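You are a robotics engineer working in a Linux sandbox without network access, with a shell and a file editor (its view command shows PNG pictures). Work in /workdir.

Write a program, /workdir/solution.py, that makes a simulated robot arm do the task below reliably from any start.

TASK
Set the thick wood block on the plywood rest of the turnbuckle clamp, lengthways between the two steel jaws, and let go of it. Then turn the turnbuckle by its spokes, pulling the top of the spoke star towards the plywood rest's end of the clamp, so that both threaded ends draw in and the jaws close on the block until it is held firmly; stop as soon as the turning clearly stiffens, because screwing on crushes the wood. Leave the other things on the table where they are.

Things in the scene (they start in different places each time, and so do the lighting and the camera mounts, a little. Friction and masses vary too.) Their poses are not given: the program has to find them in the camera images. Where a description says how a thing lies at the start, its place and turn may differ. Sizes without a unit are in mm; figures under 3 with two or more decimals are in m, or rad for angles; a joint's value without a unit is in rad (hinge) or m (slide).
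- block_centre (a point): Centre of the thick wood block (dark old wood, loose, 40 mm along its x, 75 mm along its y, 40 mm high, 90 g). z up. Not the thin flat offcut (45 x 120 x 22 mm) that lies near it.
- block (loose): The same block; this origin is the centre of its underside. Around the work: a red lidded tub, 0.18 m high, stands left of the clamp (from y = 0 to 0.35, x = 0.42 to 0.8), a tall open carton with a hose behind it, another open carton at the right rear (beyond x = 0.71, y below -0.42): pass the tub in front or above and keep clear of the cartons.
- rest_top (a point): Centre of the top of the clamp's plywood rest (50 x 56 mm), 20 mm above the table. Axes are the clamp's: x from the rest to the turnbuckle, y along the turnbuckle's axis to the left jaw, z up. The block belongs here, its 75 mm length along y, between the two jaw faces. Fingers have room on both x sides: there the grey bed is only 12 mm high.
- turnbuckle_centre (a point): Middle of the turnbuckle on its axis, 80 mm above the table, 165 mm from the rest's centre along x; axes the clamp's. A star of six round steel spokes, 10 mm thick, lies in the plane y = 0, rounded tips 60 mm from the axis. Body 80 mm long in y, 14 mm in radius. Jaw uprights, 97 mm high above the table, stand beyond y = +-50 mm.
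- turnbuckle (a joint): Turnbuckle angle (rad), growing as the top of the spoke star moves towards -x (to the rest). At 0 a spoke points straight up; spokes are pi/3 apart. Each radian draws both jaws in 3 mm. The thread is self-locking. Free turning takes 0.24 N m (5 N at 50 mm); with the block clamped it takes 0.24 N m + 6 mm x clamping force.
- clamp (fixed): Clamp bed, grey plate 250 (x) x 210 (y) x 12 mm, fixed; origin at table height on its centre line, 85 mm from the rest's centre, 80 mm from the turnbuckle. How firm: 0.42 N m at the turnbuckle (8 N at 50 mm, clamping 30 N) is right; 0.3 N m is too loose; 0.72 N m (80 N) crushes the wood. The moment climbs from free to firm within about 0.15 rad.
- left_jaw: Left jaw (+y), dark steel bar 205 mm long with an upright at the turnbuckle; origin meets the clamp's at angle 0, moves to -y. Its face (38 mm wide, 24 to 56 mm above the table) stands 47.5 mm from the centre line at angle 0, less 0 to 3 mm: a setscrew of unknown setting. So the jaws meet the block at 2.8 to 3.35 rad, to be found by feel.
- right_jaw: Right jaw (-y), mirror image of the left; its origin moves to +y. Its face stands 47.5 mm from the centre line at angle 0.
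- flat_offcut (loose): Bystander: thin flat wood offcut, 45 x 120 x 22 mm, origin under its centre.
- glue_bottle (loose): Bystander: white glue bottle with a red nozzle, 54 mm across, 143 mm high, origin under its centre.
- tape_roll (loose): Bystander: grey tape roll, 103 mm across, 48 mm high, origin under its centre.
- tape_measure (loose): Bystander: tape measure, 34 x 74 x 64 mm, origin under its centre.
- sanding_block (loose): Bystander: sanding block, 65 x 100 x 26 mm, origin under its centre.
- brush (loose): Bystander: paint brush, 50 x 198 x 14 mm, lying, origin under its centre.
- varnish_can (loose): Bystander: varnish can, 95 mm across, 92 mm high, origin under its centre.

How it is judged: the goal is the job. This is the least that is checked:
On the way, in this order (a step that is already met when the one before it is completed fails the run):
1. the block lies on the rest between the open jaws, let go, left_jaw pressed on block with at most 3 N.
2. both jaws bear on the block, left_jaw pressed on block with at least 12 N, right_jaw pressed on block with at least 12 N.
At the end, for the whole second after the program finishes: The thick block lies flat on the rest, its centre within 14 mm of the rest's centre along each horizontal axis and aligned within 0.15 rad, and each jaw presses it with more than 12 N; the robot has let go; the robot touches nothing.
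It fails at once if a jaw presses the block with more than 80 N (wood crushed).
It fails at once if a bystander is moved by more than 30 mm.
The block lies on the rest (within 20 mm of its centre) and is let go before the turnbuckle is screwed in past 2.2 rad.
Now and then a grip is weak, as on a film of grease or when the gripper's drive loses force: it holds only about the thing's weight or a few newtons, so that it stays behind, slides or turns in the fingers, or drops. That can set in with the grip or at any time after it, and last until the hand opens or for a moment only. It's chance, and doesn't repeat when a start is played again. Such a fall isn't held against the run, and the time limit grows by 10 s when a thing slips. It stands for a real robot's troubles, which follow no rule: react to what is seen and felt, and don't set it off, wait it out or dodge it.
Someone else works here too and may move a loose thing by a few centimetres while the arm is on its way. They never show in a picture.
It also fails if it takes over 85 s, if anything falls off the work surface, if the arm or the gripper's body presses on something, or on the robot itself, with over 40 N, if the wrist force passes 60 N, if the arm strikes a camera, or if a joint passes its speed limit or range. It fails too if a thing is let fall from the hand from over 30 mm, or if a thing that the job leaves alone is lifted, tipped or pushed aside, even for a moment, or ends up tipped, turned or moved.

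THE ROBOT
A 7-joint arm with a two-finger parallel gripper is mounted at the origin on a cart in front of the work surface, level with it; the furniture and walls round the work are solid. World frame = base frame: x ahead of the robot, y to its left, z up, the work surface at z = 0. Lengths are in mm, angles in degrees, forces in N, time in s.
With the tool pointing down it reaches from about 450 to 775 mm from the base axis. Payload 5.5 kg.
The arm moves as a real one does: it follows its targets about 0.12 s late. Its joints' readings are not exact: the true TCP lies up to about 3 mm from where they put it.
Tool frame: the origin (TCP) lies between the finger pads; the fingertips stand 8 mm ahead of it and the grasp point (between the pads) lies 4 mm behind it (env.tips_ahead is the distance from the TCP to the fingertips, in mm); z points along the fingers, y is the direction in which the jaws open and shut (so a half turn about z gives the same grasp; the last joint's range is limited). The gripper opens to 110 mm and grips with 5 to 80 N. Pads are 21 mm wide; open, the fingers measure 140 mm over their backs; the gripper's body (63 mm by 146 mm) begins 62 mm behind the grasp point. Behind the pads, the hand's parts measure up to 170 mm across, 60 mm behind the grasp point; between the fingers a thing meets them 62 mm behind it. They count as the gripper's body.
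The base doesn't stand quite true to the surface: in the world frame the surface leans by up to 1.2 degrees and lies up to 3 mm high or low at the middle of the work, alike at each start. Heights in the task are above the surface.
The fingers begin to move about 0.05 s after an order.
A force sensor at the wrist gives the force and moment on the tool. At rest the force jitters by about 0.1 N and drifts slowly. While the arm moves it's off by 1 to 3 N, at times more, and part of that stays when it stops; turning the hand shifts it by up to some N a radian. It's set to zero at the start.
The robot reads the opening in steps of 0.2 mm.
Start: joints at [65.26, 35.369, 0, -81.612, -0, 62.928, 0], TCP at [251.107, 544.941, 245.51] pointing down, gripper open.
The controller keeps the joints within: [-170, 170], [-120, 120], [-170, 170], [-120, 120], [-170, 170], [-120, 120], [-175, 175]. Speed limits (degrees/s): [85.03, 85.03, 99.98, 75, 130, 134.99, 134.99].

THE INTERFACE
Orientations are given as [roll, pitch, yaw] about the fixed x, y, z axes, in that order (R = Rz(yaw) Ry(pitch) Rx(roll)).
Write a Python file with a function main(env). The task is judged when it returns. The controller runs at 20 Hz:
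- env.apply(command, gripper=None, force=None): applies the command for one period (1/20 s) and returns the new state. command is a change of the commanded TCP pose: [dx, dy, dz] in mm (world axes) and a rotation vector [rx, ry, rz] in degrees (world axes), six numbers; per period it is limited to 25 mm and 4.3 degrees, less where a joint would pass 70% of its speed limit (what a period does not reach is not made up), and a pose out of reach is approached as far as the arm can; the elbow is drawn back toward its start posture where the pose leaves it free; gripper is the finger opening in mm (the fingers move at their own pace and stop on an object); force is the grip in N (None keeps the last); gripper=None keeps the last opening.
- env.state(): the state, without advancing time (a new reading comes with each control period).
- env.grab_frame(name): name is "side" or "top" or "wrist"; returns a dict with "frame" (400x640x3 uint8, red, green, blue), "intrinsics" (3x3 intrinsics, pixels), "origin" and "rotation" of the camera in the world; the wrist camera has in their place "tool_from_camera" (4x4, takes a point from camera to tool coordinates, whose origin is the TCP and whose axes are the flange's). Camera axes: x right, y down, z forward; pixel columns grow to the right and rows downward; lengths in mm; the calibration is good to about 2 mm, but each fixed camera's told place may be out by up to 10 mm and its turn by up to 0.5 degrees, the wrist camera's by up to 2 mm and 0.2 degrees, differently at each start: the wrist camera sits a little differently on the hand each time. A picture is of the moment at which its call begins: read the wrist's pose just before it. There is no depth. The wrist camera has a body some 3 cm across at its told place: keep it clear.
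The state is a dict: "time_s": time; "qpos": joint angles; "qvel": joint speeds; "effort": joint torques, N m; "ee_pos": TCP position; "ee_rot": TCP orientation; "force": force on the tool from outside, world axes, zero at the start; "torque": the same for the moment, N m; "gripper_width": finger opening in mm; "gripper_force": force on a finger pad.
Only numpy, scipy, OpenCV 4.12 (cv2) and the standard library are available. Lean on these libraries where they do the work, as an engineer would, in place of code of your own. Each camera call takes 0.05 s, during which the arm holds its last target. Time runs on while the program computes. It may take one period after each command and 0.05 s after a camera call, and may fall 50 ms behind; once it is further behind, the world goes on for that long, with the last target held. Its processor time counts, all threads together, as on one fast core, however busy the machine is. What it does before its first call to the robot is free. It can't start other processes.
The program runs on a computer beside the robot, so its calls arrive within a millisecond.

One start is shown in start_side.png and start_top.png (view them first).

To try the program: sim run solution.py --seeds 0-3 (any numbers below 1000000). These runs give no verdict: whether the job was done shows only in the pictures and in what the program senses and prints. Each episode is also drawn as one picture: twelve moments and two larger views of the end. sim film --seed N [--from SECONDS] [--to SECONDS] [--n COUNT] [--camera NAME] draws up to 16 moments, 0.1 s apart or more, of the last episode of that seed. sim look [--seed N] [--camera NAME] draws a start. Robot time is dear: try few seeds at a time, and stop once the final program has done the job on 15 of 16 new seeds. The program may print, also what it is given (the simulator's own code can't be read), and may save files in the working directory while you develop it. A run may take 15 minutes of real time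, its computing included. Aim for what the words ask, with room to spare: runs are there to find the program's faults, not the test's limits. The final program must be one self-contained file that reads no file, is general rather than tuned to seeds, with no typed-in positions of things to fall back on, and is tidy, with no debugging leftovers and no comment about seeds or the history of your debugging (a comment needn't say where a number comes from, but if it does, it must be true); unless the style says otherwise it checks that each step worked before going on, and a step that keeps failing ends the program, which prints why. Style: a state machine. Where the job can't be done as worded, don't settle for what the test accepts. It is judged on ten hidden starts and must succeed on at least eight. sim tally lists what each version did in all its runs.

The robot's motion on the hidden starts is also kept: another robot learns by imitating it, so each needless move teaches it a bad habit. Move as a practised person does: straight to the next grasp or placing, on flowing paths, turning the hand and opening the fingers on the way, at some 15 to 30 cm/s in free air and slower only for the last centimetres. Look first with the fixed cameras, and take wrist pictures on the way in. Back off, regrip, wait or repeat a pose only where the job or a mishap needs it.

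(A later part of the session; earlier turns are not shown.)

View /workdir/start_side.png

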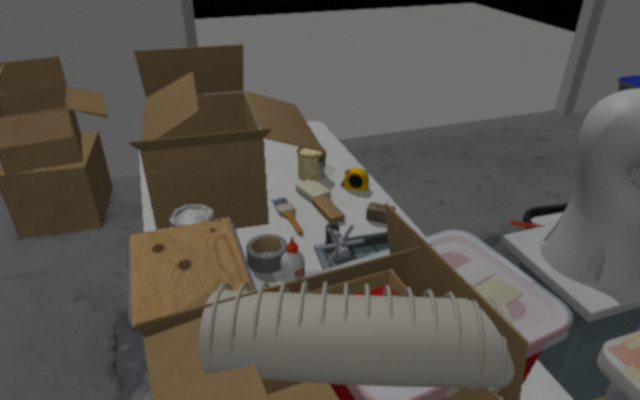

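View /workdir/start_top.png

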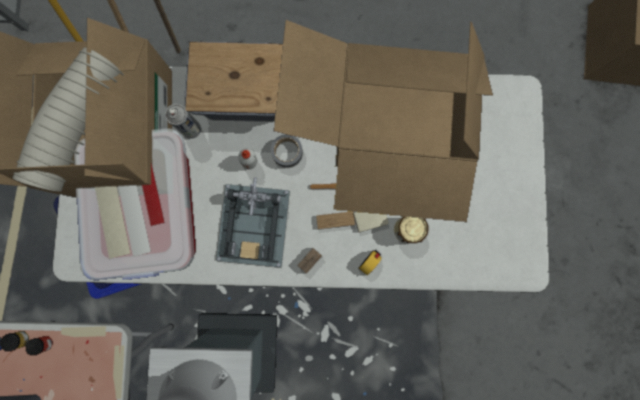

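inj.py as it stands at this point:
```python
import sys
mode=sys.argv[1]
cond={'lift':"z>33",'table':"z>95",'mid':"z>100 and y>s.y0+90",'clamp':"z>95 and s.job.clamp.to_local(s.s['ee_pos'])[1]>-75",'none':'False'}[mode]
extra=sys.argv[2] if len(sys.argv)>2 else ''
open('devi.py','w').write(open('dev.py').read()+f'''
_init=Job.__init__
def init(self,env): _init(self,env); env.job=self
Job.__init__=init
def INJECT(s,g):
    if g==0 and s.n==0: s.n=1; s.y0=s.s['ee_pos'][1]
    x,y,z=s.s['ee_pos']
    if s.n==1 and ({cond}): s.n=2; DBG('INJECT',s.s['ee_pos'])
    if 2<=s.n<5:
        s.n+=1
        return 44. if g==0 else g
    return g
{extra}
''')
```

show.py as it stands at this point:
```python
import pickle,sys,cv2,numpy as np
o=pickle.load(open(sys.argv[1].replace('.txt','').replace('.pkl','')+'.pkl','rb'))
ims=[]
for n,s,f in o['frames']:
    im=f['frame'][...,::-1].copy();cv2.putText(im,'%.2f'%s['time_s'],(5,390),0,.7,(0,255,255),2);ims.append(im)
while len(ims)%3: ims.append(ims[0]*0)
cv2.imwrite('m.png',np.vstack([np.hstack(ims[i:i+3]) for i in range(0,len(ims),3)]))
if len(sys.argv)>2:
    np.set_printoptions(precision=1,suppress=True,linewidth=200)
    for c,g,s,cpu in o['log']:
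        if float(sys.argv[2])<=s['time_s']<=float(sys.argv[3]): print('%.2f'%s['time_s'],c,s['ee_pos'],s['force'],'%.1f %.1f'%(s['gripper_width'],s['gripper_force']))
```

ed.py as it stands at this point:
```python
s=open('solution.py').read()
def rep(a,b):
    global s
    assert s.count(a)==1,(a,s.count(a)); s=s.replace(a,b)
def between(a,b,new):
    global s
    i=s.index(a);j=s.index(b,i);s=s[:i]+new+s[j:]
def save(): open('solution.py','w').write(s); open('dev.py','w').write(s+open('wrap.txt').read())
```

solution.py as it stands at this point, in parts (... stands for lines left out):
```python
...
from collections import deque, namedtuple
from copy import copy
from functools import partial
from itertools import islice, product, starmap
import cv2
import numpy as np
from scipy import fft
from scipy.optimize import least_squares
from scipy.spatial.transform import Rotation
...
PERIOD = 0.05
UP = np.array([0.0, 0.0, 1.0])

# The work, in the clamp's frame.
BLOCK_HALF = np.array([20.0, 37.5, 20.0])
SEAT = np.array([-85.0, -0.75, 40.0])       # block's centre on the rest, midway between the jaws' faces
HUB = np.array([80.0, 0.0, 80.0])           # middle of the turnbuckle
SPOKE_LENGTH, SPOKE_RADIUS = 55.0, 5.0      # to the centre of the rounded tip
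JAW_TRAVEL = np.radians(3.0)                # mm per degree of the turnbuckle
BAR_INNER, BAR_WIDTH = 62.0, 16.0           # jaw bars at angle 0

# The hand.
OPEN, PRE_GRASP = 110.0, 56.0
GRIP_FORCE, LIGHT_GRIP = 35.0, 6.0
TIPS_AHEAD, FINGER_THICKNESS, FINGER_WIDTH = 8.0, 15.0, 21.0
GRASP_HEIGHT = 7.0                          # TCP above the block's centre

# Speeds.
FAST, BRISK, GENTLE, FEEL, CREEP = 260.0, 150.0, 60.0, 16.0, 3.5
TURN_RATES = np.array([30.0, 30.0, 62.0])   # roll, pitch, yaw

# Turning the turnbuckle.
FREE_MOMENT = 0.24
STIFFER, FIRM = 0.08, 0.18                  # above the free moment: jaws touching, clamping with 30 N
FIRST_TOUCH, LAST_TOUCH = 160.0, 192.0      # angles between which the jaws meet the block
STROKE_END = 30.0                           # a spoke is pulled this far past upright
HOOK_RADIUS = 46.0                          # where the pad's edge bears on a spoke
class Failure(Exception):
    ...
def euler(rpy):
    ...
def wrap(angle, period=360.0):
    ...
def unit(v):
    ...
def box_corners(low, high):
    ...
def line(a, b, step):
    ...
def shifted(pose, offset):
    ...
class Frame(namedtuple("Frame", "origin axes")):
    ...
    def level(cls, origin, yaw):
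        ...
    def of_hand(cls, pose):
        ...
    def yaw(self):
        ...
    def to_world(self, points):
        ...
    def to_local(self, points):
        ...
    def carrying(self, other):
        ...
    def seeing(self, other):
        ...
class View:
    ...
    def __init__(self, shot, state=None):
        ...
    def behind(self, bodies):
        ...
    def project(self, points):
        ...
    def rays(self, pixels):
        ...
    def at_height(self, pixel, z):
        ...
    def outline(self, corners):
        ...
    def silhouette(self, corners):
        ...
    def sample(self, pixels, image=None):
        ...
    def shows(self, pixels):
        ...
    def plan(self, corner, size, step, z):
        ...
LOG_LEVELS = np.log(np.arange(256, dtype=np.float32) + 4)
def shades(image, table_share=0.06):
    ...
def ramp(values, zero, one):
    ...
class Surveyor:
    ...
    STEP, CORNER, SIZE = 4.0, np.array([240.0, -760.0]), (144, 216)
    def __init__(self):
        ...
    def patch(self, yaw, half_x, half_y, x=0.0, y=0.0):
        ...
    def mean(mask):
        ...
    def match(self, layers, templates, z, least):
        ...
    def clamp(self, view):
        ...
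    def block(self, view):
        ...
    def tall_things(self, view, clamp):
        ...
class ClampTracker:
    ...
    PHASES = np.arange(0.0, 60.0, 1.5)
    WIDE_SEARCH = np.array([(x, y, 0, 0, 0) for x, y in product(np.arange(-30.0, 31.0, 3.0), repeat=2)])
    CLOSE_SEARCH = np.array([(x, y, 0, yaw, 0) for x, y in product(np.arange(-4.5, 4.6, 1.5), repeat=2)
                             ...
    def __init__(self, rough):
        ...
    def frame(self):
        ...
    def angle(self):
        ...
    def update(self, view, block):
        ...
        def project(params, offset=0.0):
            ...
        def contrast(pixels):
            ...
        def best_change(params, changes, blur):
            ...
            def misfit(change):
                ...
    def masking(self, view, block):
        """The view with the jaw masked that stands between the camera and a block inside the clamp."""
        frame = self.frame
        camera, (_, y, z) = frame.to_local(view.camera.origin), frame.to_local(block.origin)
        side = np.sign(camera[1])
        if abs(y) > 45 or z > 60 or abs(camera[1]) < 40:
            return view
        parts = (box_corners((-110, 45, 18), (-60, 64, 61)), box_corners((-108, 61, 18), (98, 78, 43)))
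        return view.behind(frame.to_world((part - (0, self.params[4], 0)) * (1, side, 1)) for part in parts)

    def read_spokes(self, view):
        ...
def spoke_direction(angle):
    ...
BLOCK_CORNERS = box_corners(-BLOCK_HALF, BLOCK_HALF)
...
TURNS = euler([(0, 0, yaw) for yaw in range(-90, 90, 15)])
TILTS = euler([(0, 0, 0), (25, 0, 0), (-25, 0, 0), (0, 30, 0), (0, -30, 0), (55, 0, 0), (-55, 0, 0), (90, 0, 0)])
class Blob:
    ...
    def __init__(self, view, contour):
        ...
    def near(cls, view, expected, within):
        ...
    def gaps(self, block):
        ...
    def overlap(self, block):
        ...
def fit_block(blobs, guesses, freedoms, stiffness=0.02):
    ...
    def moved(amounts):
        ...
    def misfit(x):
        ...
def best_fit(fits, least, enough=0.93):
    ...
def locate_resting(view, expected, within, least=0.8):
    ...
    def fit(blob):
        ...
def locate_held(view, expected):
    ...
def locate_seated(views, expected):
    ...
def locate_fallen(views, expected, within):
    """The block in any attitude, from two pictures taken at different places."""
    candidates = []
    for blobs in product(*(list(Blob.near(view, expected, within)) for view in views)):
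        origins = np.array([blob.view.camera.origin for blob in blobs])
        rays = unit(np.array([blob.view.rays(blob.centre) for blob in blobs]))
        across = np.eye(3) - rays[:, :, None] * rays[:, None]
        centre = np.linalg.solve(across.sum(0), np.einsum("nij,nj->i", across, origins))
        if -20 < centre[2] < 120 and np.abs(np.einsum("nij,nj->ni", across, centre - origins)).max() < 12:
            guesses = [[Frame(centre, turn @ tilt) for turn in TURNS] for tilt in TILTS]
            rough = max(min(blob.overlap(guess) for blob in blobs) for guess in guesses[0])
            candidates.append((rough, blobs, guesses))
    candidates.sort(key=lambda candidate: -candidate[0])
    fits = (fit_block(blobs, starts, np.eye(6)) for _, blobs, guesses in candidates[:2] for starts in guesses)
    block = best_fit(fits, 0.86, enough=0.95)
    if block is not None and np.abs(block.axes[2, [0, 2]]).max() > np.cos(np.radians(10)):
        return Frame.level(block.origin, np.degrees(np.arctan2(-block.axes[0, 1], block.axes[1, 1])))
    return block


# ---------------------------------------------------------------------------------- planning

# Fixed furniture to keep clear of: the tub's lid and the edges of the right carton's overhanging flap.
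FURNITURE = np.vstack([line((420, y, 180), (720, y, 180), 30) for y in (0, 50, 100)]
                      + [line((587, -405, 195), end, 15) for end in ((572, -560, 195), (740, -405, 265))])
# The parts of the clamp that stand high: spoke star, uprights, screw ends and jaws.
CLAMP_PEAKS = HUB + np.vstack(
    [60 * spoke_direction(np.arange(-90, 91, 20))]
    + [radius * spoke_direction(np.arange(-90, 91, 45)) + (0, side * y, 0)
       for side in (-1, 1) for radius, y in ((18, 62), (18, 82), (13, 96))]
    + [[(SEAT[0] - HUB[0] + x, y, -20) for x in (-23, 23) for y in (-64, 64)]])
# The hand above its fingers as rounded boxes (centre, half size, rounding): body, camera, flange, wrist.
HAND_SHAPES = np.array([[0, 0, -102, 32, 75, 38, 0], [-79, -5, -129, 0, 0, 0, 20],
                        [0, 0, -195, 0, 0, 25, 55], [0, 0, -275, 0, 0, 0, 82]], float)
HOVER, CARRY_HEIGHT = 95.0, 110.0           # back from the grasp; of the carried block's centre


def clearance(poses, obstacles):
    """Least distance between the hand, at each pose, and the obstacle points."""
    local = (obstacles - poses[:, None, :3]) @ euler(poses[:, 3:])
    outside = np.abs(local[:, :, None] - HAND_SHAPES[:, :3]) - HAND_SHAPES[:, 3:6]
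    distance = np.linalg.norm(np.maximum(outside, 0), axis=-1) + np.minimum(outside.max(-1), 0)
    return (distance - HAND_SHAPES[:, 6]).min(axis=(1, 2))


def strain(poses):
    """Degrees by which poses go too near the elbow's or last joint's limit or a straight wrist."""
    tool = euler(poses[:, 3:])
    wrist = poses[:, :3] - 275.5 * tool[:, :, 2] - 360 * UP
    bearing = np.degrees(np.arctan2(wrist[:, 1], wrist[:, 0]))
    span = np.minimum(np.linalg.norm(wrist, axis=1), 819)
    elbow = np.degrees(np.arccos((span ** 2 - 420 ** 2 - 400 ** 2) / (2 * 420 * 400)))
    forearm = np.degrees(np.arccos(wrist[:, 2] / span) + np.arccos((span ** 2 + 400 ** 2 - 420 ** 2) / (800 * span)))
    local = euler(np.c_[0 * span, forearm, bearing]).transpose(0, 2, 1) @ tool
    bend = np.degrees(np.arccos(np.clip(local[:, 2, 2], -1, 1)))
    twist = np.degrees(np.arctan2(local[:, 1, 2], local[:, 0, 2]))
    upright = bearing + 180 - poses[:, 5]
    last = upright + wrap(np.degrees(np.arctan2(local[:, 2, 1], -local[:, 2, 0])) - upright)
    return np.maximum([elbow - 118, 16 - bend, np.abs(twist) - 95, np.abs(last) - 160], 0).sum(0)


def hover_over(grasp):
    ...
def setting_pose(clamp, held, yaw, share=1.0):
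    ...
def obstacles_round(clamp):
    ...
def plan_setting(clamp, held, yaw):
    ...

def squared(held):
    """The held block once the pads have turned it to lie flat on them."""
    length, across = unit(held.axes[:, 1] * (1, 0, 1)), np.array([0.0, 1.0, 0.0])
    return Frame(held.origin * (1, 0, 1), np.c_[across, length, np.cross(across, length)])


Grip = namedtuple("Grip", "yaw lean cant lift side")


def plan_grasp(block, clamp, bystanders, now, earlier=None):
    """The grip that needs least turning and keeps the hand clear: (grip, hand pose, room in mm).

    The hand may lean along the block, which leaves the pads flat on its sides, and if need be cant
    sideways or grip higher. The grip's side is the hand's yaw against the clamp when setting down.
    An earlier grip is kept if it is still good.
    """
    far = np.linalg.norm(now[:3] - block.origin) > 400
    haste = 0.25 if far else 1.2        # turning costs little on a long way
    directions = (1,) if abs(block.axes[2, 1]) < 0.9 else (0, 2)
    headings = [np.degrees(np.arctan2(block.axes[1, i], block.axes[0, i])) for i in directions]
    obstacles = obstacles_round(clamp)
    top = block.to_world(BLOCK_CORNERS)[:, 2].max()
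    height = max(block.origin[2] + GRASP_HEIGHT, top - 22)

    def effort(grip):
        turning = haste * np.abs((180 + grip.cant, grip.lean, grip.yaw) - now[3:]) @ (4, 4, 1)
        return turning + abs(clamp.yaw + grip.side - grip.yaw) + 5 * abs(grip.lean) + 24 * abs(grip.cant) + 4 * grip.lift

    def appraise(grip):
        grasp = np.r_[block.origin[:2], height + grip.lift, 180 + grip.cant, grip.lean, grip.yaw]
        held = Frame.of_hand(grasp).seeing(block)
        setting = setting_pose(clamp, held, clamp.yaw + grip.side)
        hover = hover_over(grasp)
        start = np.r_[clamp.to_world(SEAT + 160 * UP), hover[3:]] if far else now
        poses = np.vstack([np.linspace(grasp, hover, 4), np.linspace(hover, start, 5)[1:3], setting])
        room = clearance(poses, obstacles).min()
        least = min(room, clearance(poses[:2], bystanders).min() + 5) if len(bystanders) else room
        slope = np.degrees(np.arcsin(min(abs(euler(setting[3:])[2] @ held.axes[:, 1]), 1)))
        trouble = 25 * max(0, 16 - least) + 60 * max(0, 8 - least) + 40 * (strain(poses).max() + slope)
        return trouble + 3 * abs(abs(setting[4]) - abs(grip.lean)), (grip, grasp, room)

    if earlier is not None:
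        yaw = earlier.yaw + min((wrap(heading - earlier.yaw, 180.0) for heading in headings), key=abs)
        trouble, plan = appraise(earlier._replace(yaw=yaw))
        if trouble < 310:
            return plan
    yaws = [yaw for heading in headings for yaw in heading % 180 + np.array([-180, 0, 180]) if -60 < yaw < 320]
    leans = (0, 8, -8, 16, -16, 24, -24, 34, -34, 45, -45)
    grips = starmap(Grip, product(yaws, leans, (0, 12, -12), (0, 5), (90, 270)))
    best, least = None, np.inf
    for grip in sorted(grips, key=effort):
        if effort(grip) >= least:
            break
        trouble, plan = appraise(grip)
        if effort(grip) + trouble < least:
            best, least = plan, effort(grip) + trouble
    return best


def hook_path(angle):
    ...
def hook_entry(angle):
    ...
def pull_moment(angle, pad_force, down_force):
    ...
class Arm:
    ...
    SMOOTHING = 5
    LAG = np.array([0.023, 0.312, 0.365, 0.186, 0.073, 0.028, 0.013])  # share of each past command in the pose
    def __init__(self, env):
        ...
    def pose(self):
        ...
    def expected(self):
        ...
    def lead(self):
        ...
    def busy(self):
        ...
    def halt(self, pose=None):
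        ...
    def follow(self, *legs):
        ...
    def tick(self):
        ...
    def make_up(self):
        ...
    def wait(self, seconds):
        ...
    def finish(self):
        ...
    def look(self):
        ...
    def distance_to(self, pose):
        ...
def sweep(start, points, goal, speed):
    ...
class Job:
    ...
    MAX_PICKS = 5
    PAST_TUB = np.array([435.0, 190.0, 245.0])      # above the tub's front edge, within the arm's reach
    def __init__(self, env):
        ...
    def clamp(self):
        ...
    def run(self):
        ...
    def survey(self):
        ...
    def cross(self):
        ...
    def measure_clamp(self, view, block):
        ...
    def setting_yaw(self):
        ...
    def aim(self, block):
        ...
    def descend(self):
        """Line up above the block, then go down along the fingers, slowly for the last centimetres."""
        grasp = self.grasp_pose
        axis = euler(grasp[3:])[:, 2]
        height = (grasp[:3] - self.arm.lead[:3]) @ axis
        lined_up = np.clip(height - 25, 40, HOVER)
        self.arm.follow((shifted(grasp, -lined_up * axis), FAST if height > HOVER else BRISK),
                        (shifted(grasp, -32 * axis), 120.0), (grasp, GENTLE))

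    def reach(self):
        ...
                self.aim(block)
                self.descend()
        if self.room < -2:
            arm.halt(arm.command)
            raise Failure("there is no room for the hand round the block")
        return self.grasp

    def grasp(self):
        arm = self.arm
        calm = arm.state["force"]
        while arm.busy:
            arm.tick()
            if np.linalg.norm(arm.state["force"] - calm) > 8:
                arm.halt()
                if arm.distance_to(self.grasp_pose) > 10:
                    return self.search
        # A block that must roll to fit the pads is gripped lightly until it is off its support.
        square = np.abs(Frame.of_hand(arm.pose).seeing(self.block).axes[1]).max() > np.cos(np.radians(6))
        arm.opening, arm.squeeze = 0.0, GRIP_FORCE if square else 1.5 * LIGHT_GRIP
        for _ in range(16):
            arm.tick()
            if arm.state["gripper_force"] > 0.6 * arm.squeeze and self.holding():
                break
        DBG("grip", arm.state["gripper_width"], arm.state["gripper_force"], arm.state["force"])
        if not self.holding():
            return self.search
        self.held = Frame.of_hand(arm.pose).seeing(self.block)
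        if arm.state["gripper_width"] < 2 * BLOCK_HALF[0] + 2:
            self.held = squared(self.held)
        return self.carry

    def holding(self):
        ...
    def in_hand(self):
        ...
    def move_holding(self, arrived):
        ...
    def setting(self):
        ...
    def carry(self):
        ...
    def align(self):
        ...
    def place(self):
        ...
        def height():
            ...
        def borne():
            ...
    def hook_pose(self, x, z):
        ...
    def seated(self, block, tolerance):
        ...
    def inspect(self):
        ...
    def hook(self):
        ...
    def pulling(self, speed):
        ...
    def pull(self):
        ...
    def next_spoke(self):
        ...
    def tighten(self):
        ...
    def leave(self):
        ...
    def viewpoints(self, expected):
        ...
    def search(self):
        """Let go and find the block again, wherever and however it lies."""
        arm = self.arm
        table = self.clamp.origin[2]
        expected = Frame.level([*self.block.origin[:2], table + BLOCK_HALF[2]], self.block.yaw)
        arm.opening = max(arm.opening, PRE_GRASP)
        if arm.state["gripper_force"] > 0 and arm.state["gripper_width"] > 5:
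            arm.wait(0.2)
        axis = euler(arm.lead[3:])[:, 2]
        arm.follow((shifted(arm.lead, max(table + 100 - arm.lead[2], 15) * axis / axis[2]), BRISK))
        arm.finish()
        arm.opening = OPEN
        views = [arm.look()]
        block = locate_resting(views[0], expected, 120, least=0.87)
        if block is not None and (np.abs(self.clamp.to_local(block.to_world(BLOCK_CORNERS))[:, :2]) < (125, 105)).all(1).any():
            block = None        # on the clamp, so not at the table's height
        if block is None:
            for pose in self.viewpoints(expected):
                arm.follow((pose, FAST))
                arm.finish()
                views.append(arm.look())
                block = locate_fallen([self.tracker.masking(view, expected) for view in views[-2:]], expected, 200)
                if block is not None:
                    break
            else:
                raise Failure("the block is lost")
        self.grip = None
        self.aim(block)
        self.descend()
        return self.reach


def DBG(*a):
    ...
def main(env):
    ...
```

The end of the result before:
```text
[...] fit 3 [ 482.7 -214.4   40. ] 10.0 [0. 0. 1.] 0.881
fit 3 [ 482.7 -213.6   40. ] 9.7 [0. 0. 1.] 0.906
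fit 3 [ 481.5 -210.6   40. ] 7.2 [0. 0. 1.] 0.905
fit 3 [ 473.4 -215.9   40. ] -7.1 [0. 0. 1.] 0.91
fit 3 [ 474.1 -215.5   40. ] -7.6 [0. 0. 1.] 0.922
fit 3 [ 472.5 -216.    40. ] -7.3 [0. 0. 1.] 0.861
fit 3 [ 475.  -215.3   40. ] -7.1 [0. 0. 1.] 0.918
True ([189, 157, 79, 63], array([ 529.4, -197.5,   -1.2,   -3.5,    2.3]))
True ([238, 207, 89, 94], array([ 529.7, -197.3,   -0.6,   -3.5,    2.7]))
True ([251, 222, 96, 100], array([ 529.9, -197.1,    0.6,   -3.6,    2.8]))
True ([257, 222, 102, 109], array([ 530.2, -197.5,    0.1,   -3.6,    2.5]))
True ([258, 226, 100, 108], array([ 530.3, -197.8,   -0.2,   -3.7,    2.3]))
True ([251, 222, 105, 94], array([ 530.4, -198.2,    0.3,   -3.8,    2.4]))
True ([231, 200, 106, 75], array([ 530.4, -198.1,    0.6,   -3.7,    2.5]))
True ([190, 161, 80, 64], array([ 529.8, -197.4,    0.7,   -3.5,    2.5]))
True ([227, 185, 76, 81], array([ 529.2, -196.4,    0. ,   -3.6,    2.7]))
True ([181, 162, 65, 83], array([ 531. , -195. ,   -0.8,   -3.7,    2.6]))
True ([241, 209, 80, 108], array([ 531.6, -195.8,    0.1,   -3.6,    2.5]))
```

```bash
cd /workdir && python3 inj.py clamp && sim run devi.py --seeds 5
```

```text
seed 5: stopped at 11.37 s: the force at the wrist passed 60 N (11.37 s)
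  peaks (forces smoothed over 0.04 s; joint_speed as a share of its limit): {'wrist_N': 61.46, 'joint_speed': 0.59}
  printed:
    f.tick()
        ~~~~~~~~~^^
      File "/workdir/devi.py", line 737, in tick
        self.state = self.env.apply(share * step, gripper=self.opening, force=self.squeeze)
                     ~~~~~~~~~~~~~~^^^^^^^^^^^^^^^^^^^^^^^^^^^^^^^^^^^^^^^^^^^^^^^^^^^^^^^^
      File "/workdir/devi.py", line 1168, in apply
        s.s = s.env.apply(c, gripper=gripper, force=force); s.log.append((np.array(c), gripper, s.s, cpu)); s.cpu=_t.process_time(); return s.s
              ~~~~~~~~~~~^^^^^^^^^^^^^^^^^^^^^^^^^^^^^^^^^
    Over: ended
    
    d/r_9222626606 T=11.3 slow: [(0.1, 64), (3.45, 80), (4.4, 64), (7.7, 76), (8.2, 68), (8.75, 216), (9.15, 116)]
    0.00 [ 572. -208.    0.] -6.000000000000001 [ 448. -424.   20.] 52.50000000000001
    0.00 plan [ 448.  -424.    27.   180.     0.   142.5] 90 35
    3.50 clamp True ([245, 224, 84, 111], array([ 577.8, -208.5,   -1.5,   -6. ,    3.1])) 58.5 58 [60.]
    4.05 plan [ 449.8 -428.8   25.5  180.     0.   141.3] 90 35
    4.40 plan [ 449.9 -428.2   25.5  180.     0.   140.7] 90 35
    4.80 plan [ 449.7 -427.8   25.5  180.     0.   140.7] 90 35
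    5.85 grip 39.93 34.97903287410736 [ 1.21 -0.12  7.25]
    7.10 INJECT [ 481.67 -262.02  115.62]
    8.65 plan [ 574.3 -186.1   41.3  180.   -16.     2.5] 90 18
    9.15 plan [ 575.4 -186.2   41.3  180.   -16.     3.6] 90 17
    10.10 plan [ 573.6 -185.    41.3  180.   -16.     3.2] 90 18
    10.65 plan [ 573.1 -184.6   41.3  180.   -16.     3. ] 90 19
    Exception ignored in: <_io.TextIOWrapper mode='rw' encoding='UTF-8'>
    Traceback (most recent call last):
    BrokenPipeError: [Errno 32] Broken pipe
seed 5 drawn, picture: /workdir/pics/film_21_5.png
1 run
```

```bash
cd /workdir && sed -n '/INJECT/,$p' d/r_9222626606.txt; python3 show.py d/r_9222626606 7 12 >/dev/null; python3 - <<'E'
import pickle,numpy as np
np.set_printoptions(precision=1,suppress=True,linewidth=200)
o=pickle.load(open('d/r_9222626606.pkl','rb'))
for c,g,s,_ in o['log']:
    if s['time_s']>10.4 or 7<s['time_s']<7.8: print('%.2f'%s['time_s'],np.array(s['ee_pos']),np.array(s['ee_rot']),np.array(s['force']),s['gripper_width'],round(s['gripper_force'],1),g)
E
```

View /workdir/m.png

View /workdir/pics/film_21_5.png

```text
7.10 INJECT [ 481.67 -262.02  115.62]
7.30 STATE search
7.60 fit 3 [ 530.5 -199.3   18.5] -71.6 [0. 0. 1.] 0.874
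7.60 fit 3 [ 530.2 -198.9   18.5] -72.0 [0. 0. 1.] 0.881
7.60 fit 3 [ 529.1 -199.8   18.5] -72.0 [0. 0. 1.] 0.86
7.60 fit 3 [ 509.1 -199.3   18.5] -75.8 [0. 0. 1.] 0.548
8.65 fit 6 [ 574.3 -186.1   29.3] -87.5 [0.01 0.02 1.  ] 0.951
8.65 plan [ 574.3 -186.1   41.3  180.   -16.     2.5] 90 18
8.65 STATE reach
9.05 fit 3 [ 575.4 -186.2   29.3] -86.4 [0. 0. 1.] 0.958
9.15 plan [ 575.4 -186.2   41.3  180.   -16.     3.6] 90 17
10.00 fit 3 [ 573.6 -185.    29.3] -86.8 [0. 0. 1.] 0.951
10.10 plan [ 573.6 -185.    41.3  180.   -16.     3.2] 90 18
10.55 fit 3 [ 573.1 -184.6   29.3] -87.0 [0. 0. 1.] 0.979
10.65 plan [ 573.1 -184.6   41.3  180.   -16.     3. ] 90 19
10.65 STATE grasp
11.35 STATE search
7.05 [ 479.3 -274.6  115.6] [-180.    -0.   102.3] [ 2.2 -2.4 -0.6] 39.93 35.0 0.0
7.10 [ 481.7 -262.   115.6] [-180.    -0.    99.2] [ 1.  -2.9 -0.9] 39.93 35.0 0.0
7.15 [ 484.1 -249.5  115.6] [-180.    -0.    96.1] [ 0.4 -2.3 -0.3] 39.93 35.0 44.0
7.20 [ 486.4 -237.2  115.6] [-180.    -0.    93.1] [ 0.9 -0.7  0.7] 42.592 0.0 44.0
7.25 [ 488.6 -225.9  115.3] [180.   -0.   90.4] [ 2.4 -1.8  1.6] 43.56 0.0 44.0
7.30 [ 490.4 -216.4  114.5] [180.   -0.   88.1] [ 2.  -0.8  1.1] 43.802 0.0 0.0
7.35 [ 491.7 -209.3  113.4] [180.   -0.   86.4] [ 2.6  0.4 -0.8] 34.848 0.2 56.0
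7.40 [ 492.3 -205.   113.9] [-180.    -0.    85.4] [ 2.3 -1.5 -1.2] 44.044 0.0 56.0
7.45 [ 492.6 -203.2  116. ] [-180.    -0.    84.9] [ 1.6 -2.4 -0.6] 51.788000000000004 0.0 56.0
7.50 [ 492.7 -202.7  118.8] [-180.    -0.    84.7] [ 2.4 -2.9 -0.1] 54.449999999999996 0.0 56.0
7.55 [ 492.8 -202.4  121.7] [-180.    -0.    84.6] [ 1.1 -2.8 -0.1] 55.418 0.0 56.0
7.60 [ 492.8 -202.4  124.6] [-180.    -0.    84.5] [ 1.6 -3.   0. ] 55.902 0.0 56.0
7.70 [ 492.9 -202.4  128.5] [180.   -0.   84.5] [ 1.2 -2.9 -0.1] 55.902 0.0 110.0
7.75 [ 493.4 -202.8  129.8] [-180.    -0.    84.5] [ 0.7 -1.8 -1.4] 65.098 0.0 110.0
10.45 [ 552.5 -187.   111.6] [180.  -15.7   4.8] [-1.6 -1.7 -0.7] 56.144 0.0 56.0
10.50 [ 554.9 -186.3  104.9] [180.  -15.9   4. ] [-1.2 -1.6 -0.6] 56.144 0.0 56.0
10.55 [ 557.  -186.    98.7] [180.  -15.9   3.5] [-1.4 -2.4 -0.6] 55.902 0.0 56.0
10.65 [ 559.8 -185.7   88.9] [-180.   -16.     3.3] [-1.5 -2.3 -0.8] 55.902 0.0 56.0
10.70 [ 560.9 -185.7   85.3] [180.  -16.    3.2] [-1.8 -3.2 -0.4] 55.902 0.0 56.0
10.75 [ 562.  -185.7   81.7] [180.  -16.    3.2] [-0.9 -2.5 -1.1] 55.902 0.0 56.0
10.80 [ 562.7 -185.5   78.7] [-180.   -16.     3.1] [-0.9 -2.7 -1. ] 55.902 0.0 56.0
10.85 [ 563.3 -185.4   76.4] [-180.   -16.     3.1] [-1.1 -2.8 -0.8] 55.902 0.0 56.0
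10.90 [ 563.7 -185.3   74.5] [-180.   -16.     3.1] [-1.8 -2.9 -0.8] 55.902 0.0 56.0
10.95 [ 564.1 -185.2   73. ] [-180.  -16.    3.] [-1.4 -2.6  0.3] 55.902 0.0 56.0
11.00 [ 564.6 -185.2   71.1] [180. -16.   3.] [-1.4 -2.7  0.4] 55.902 0.0 56.0
11.05 [ 565.3 -185.1   68.6] [180. -16.   3.] [-1.1 -2.7  0.4] 55.902 0.0 56.0
11.10 [ 566.1 -185.    65.7] [180. -16.   3.] [-1.2 -2.4 -0.5] 55.902 0.0 56.0
11.15 [ 566.9 -185.    62.8] [180. -16.   3.] [-1.  -2.7 -0.8] 55.902 0.0 56.0
11.20 [ 567.7 -184.9   59.9] [180. -16.   3.] [-1.1 -2.8 -0.4] 55.902 0.0 56.0
11.25 [ 568.6 -184.9   57. ] [180. -16.   3.] [-1.5 -2.5 -0.3] 55.902 0.0 56.0
11.30 [ 569.4 -184.8   54.1] [180. -16.   3.] [-1.6 -2.2 -0.5] 55.902 0.0 56.0
11.35 [ 570.1 -184.8   51.5] [-180.  -16.    3.] [-33.3  -4.1  73.2] 55.902 37.4 56.0
```

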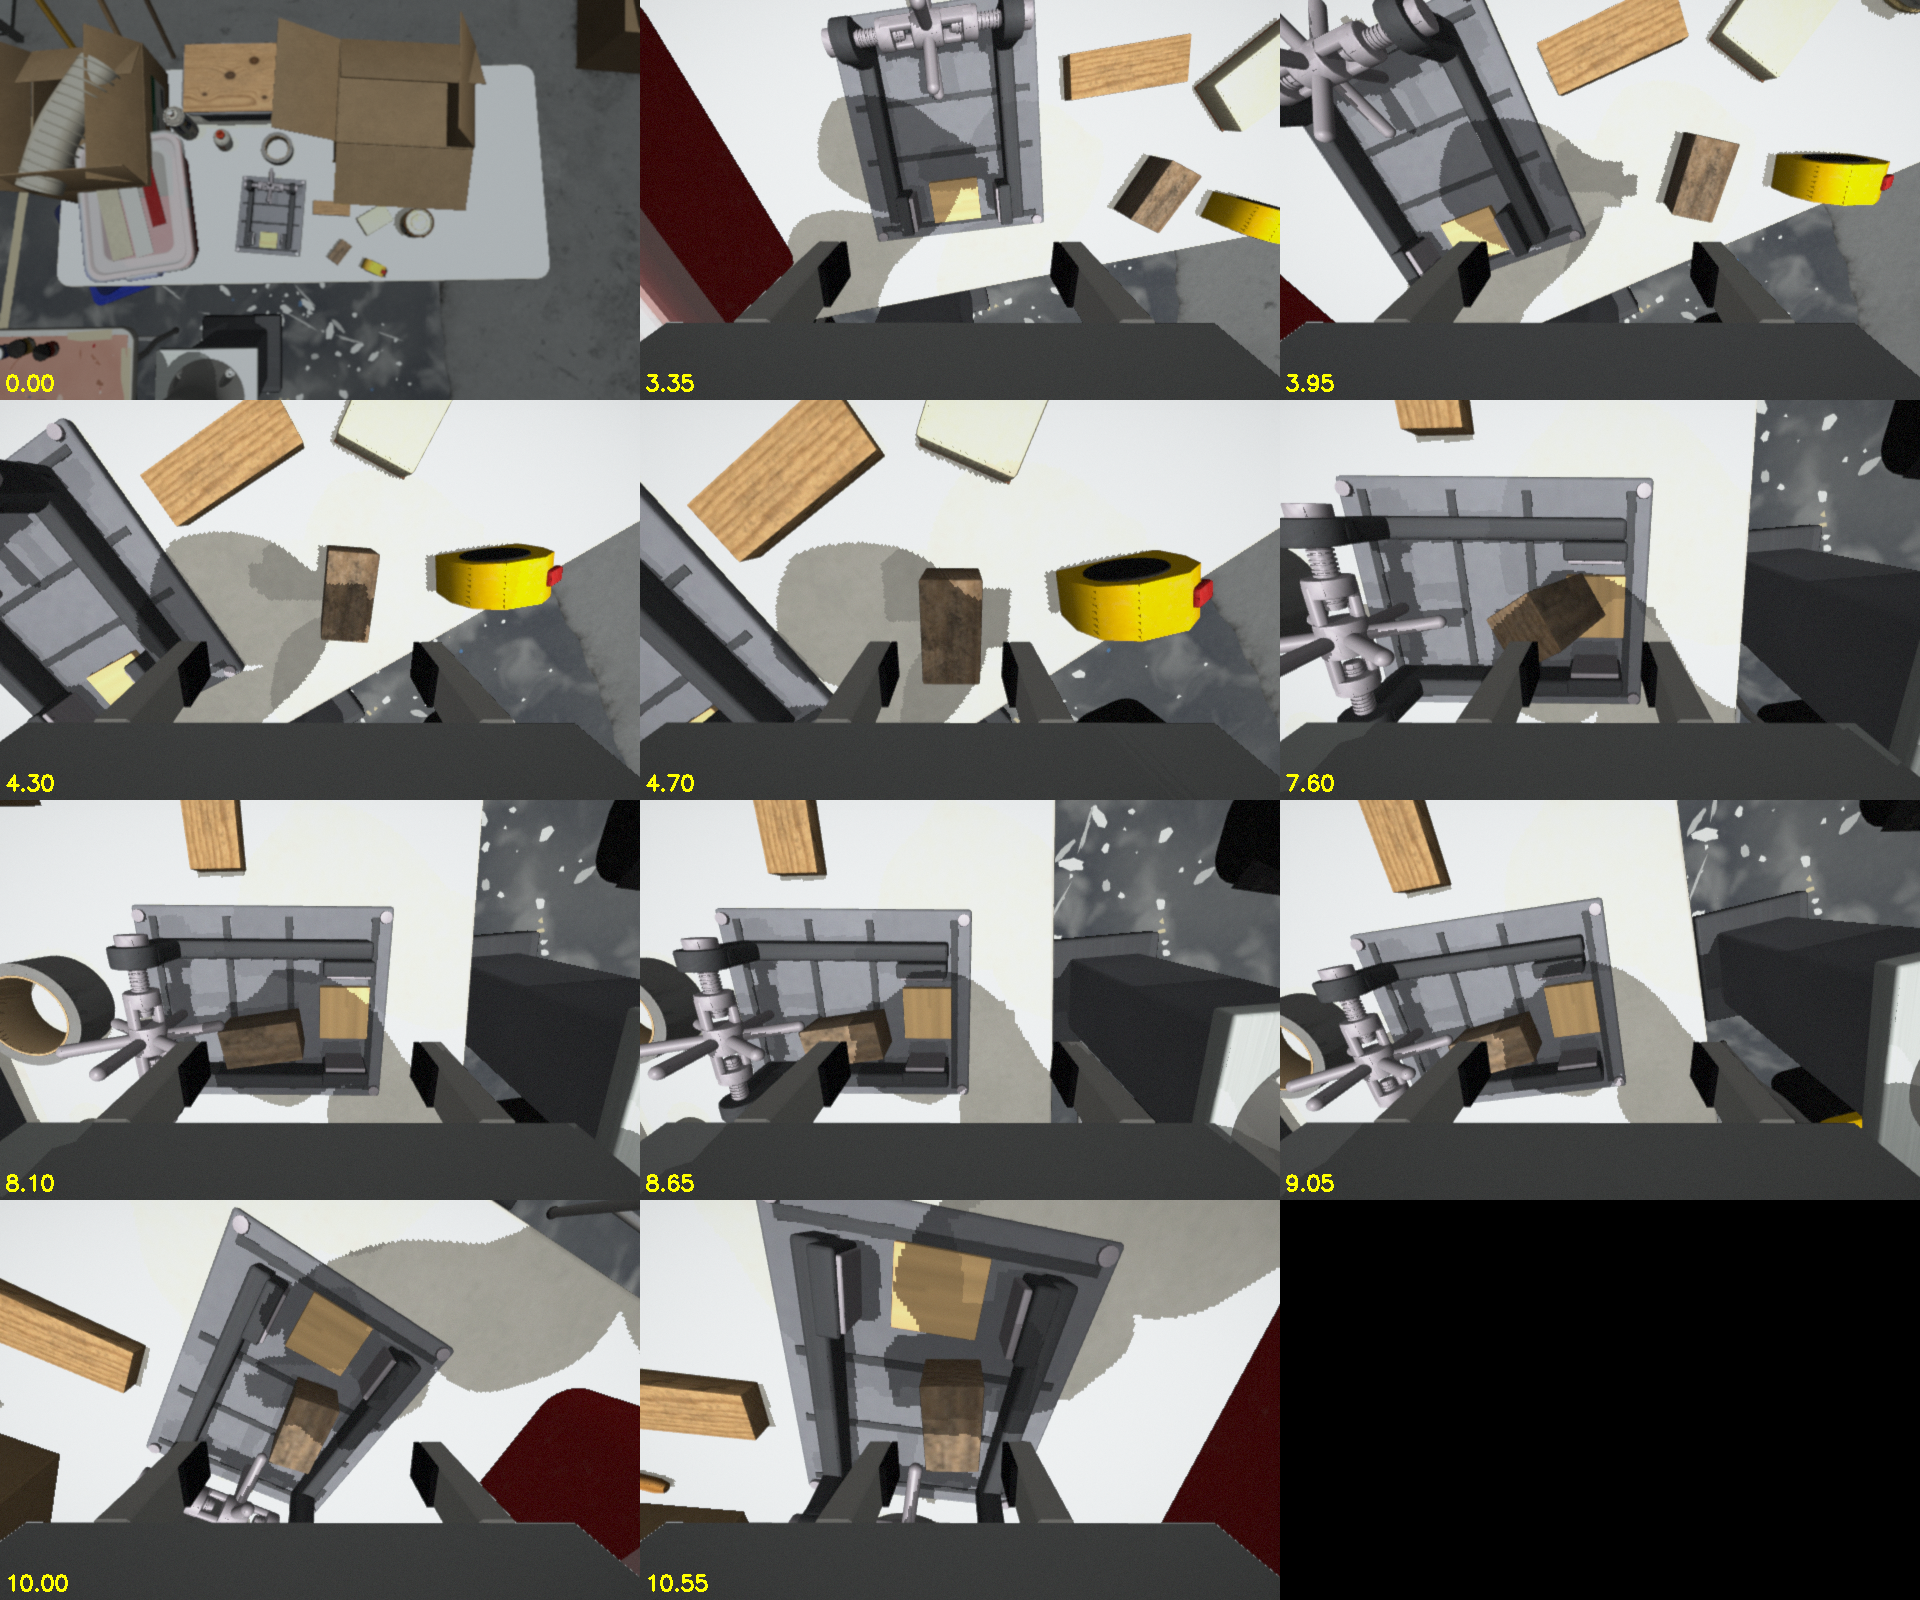

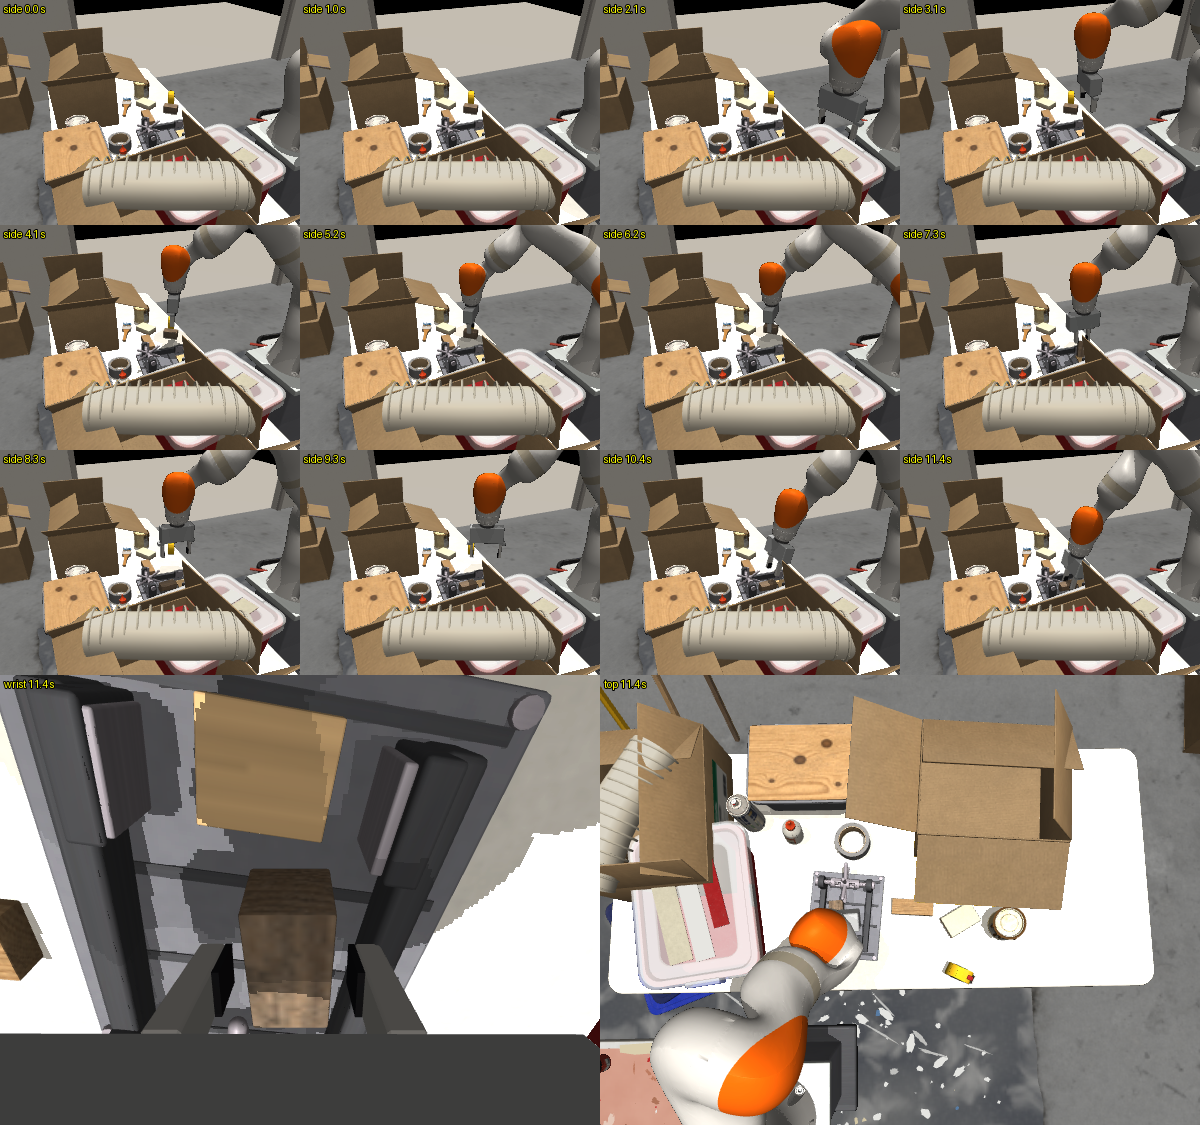

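```bash
cd /workdir && python3 - <<'E'
from ed import *
rep("""BAR_INNER, BAR_WIDTH = 62.0, 16.0           # jaw bars at angle 0
""","""BAR_INNER, BAR_WIDTH = 62.0, 16.0           # jaw bars at angle 0
JAW_PARTS = np.array([[(-110, 45, 18), (-60, 64, 61)], [(-108, 61, 18), (98, 78, 43)]])   # left jaw's head and bar
""")
rep("""        parts = (box_corners((-110, 45, 18), (-60, 64, 61)), box_corners((-108, 61, 18), (98, 78, 43)))
        return view.behind(frame.to_world((part - (0, self.params[4], 0)) * (1, side, 1)) for part in parts)
""","""        parts = (JAW_PARTS - (0, self.params[4], 0)) * (1, side, 1)
        return view.behind(frame.to_world(box_corners(*part)) for part in parts)
""")
rep("""HOVER, CARRY_HEIGHT =""","""# Points on the fingers as they go down round the block, and the low parts of the clamp as boxes.
FINGER_POINTS = np.array([(x * FINGER_WIDTH / 2, side * (PRE_GRASP / 2 + y * FINGER_THICKNESS), TIPS_AHEAD - z)
                          for x, side, y, z in product((-1, 0, 1), (-1, 1), (0, 0.5, 1), (0, 15, 30))])
CLAMP_SHAPES = np.array([np.r_[(low + high) / 2 * (1, side, 1), (high - low) / 2, 0]
                         for low, high in JAW_PARTS - (0, 2, 0) for side in (-1, 1)]
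                        + [[SEAT[0], 0, 10, 25, 28, 10, 0], [0, 0, 6, 125, 105, 6, 0]])
HOVER, CARRY_HEIGHT =""")
between("def clearance(poses","def strain(",'''def box_distances(points, shapes):
    """Signed distance from each point to the nearest of some rounded boxes."""
    outside = np.abs(points[..., None, :] - shapes[:, :3]) - shapes[:, 3:6]
    return (np.linalg.norm(np.maximum(outside, 0), axis=-1) + np.minimum(outside.max(-1), 0) - shapes[:, 6]).min(-1)


def clearance(poses, obstacles):
    """Least distance between the hand, at each pose, and the obstacle points."""
    return box_distances((obstacles - poses[:, None, :3]) @ euler(poses[:, 3:]), HAND_SHAPES).min(1)


def on_clamp(block, clamp):
    return (np.abs(clamp.to_local(block.to_world(BLOCK_CORNERS))[:, :2]) < (125, 105)).all(1).any()


''')
rep('"yaw lean cant lift side"','"yaw lean cant lift slide side"')
rep("""    sideways or grip higher. The grip's side is the hand's yaw against the clamp when setting down.
""","""    sideways, grip higher or slide towards one end. The grip's side is the hand's yaw against the
    clamp when setting down.
""")
rep("""        return turning + abs(clamp.yaw + grip.side - grip.yaw) + 5 * abs(grip.lean) + 24 * abs(grip.cant) + 4 * grip.lift
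""","""        awkwardness = 5 * abs(grip.lean) + 24 * abs(grip.cant) + 4 * grip.lift + 5 * abs(grip.slide)
        return turning + abs(clamp.yaw + grip.side - grip.yaw) + awkwardness
""")
rep("""        grasp = np.r_[block.origin[:2], height + grip.lift, 180 + grip.cant, grip.lean, grip.yaw]
""","""        place = block.origin[:2] + grip.slide * np.array([np.cos(np.radians(grip.yaw)), np.sin(np.radians(grip.yaw))])
        grasp = np.r_[place, height + grip.lift, 180 + grip.cant, grip.lean, grip.yaw]
""")
rep("""        return trouble + 3 * abs(abs(setting[4])""","""        if hemmed_in:
            fingers = clamp.to_local(Frame.of_hand(grasp).to_world(FINGER_POINTS))
            trouble += 35 * max(0, 3 - box_distances(fingers, CLAMP_SHAPES).min())
        return trouble + 3 * abs(abs(setting[4])""")
rep("""    obstacles = obstacles_round(clamp)
    top =""","""    obstacles, hemmed_in = obstacles_round(clamp), on_clamp(block, clamp)
    top =""")
rep("""    grips = starmap(Grip, product(yaws, leans, (0, 12, -12), (0, 5), (90, 270)))
""","""    lifts, slides = ((0, 5, 11), (0, 18, -18)) if hemmed_in else ((0, 5), (0,))
    grips = starmap(Grip, product(yaws, leans, (0, 12, -12), lifts, slides, (90, 270)))
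""")
rep("""        if block is not None and (np.abs(self.clamp.to_local(block.to_world(BLOCK_CORNERS))[:, :2]) < (125, 105)).all(1).any():
            block = None        # on the clamp, so not at the table's height
        if block is None:
""","""        if block is None or on_clamp(block, self.clamp):    # it is not lying flat on the table
""")
rep("""        self.arm.follow((shifted(grasp, -lined_up * axis), FAST if height > HOVER else BRISK),
                        (shifted(grasp, -32 * axis), 120.0), (grasp, GENTLE))
""","""        last_speed = GENTLE if self.picks <= 1 else GROPE      # a fallen block may lie hard against something
        self.arm.follow((shifted(grasp, -lined_up * axis), FAST if height > HOVER else BRISK),
                        (shifted(grasp, -32 * axis), 120.0), (grasp, last_speed))
""")
rep("FAST, BRISK, GENTLE, FEEL, CREEP = 260.0, 150.0, 60.0, 16.0, 3.5","FAST, BRISK, GENTLE, FEEL, GROPE, CREEP = 260.0, 150.0, 60.0, 16.0, 12.0, 3.5")
rep("""            if np.linalg.norm(arm.state["force"] - calm) > 8:
                arm.halt()
                if arm.distance_to(self.grasp_pose) > 10:
                    return self.search
""","""            if np.linalg.norm(arm.state["force"] - calm) > 8:   # a finger has come down on something
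                arm.halt(shifted(arm.pose, 2 * UP))
                if arm.distance_to(self.grasp_pose) + self.grip.lift > 15:
                    return self.search
                arm.wait(0.2)
""")
rep("""    def grasp(self):
""",'''    def grasp(self):
        """Finish the descent and close the fingers on the block."""
''')
save()
E
cat > t21.py <<'E'
from solution import *
import time
np.set_printoptions(precision=1,suppress=True,linewidth=200)
C=Frame.level([577.8,-208.5,-1.5],-6)
for b in [Frame.level([573.1,-184.6,29.3],-87)]+[C.carrying(Frame.level(p,y)) for p,y in [((-20,0,32),0),((-20,0,32),90),((-30,-25,32),90),((-85,0,40),15),((-40,10,32),45),((10,20,32),70),((-85,110,20),90),((-85,-100,32),90),((-135,0,20),0)]]:
    t=time.process_time();g,p,r=plan_grasp(b,C,np.zeros((0,3)),np.array([490,-200,175,180,0,84.]))
    print(np.array(g),p,round(r),box_distances(C.to_local(Frame.of_hand(p).to_world(FINGER_POINTS)),CLAMP_SHAPES).min().round(1),round(time.process_time()-t,2))
E
python3 t21.py
```

```text
[  3.   0.   0.  11. -18.  90.] [ 555.1 -185.5   47.3  180.     0.     3. ] 18 -2.2 0.26
[84. 24.  0. 11. 18. 90.] [ 559.8 -188.5   48.5  180.    24.    84. ] 14 8.1 0.24
[174.   0.   0.  11.   0.  90.] [ 557.9 -206.4   48.5  180.     0.   174. ] 18 16.0 0.02
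[174.   0.   0.  11.   0.  90.] [ 545.4 -230.2   48.5  180.     0.   174. ] 25 -1.0 0.12
[99.  0.  0.  0.  0. 90.] [ 493.3 -199.6   45.5  180.     0.    99. ] 32 19.0 0.01
[129.   0.   0.   0.   0.  90.] [ 539.1 -194.4   37.5  180.     0.   129. ] 20 11.0 0.02
[154.   0.   0.  11.  18.  90.] [ 573.7 -181.8   48.5  180.     0.   154. ] 15 -1.0 0.21
[174.   0.   0.   5.   0.  90.] [504.8 -90.2  30.5 180.    0.  174. ] 14 -6.0 0.46
[-6.  0.  0.  0.  0. 90.] [ 482.8 -299.1   37.5  180.     0.    -6. ] 35 -5.5 0.42
[84.  0.  0.  5.  0. 90.] [ 443.5 -194.4   30.5  180.     0.    84. ] 37 4.0 0.03
```

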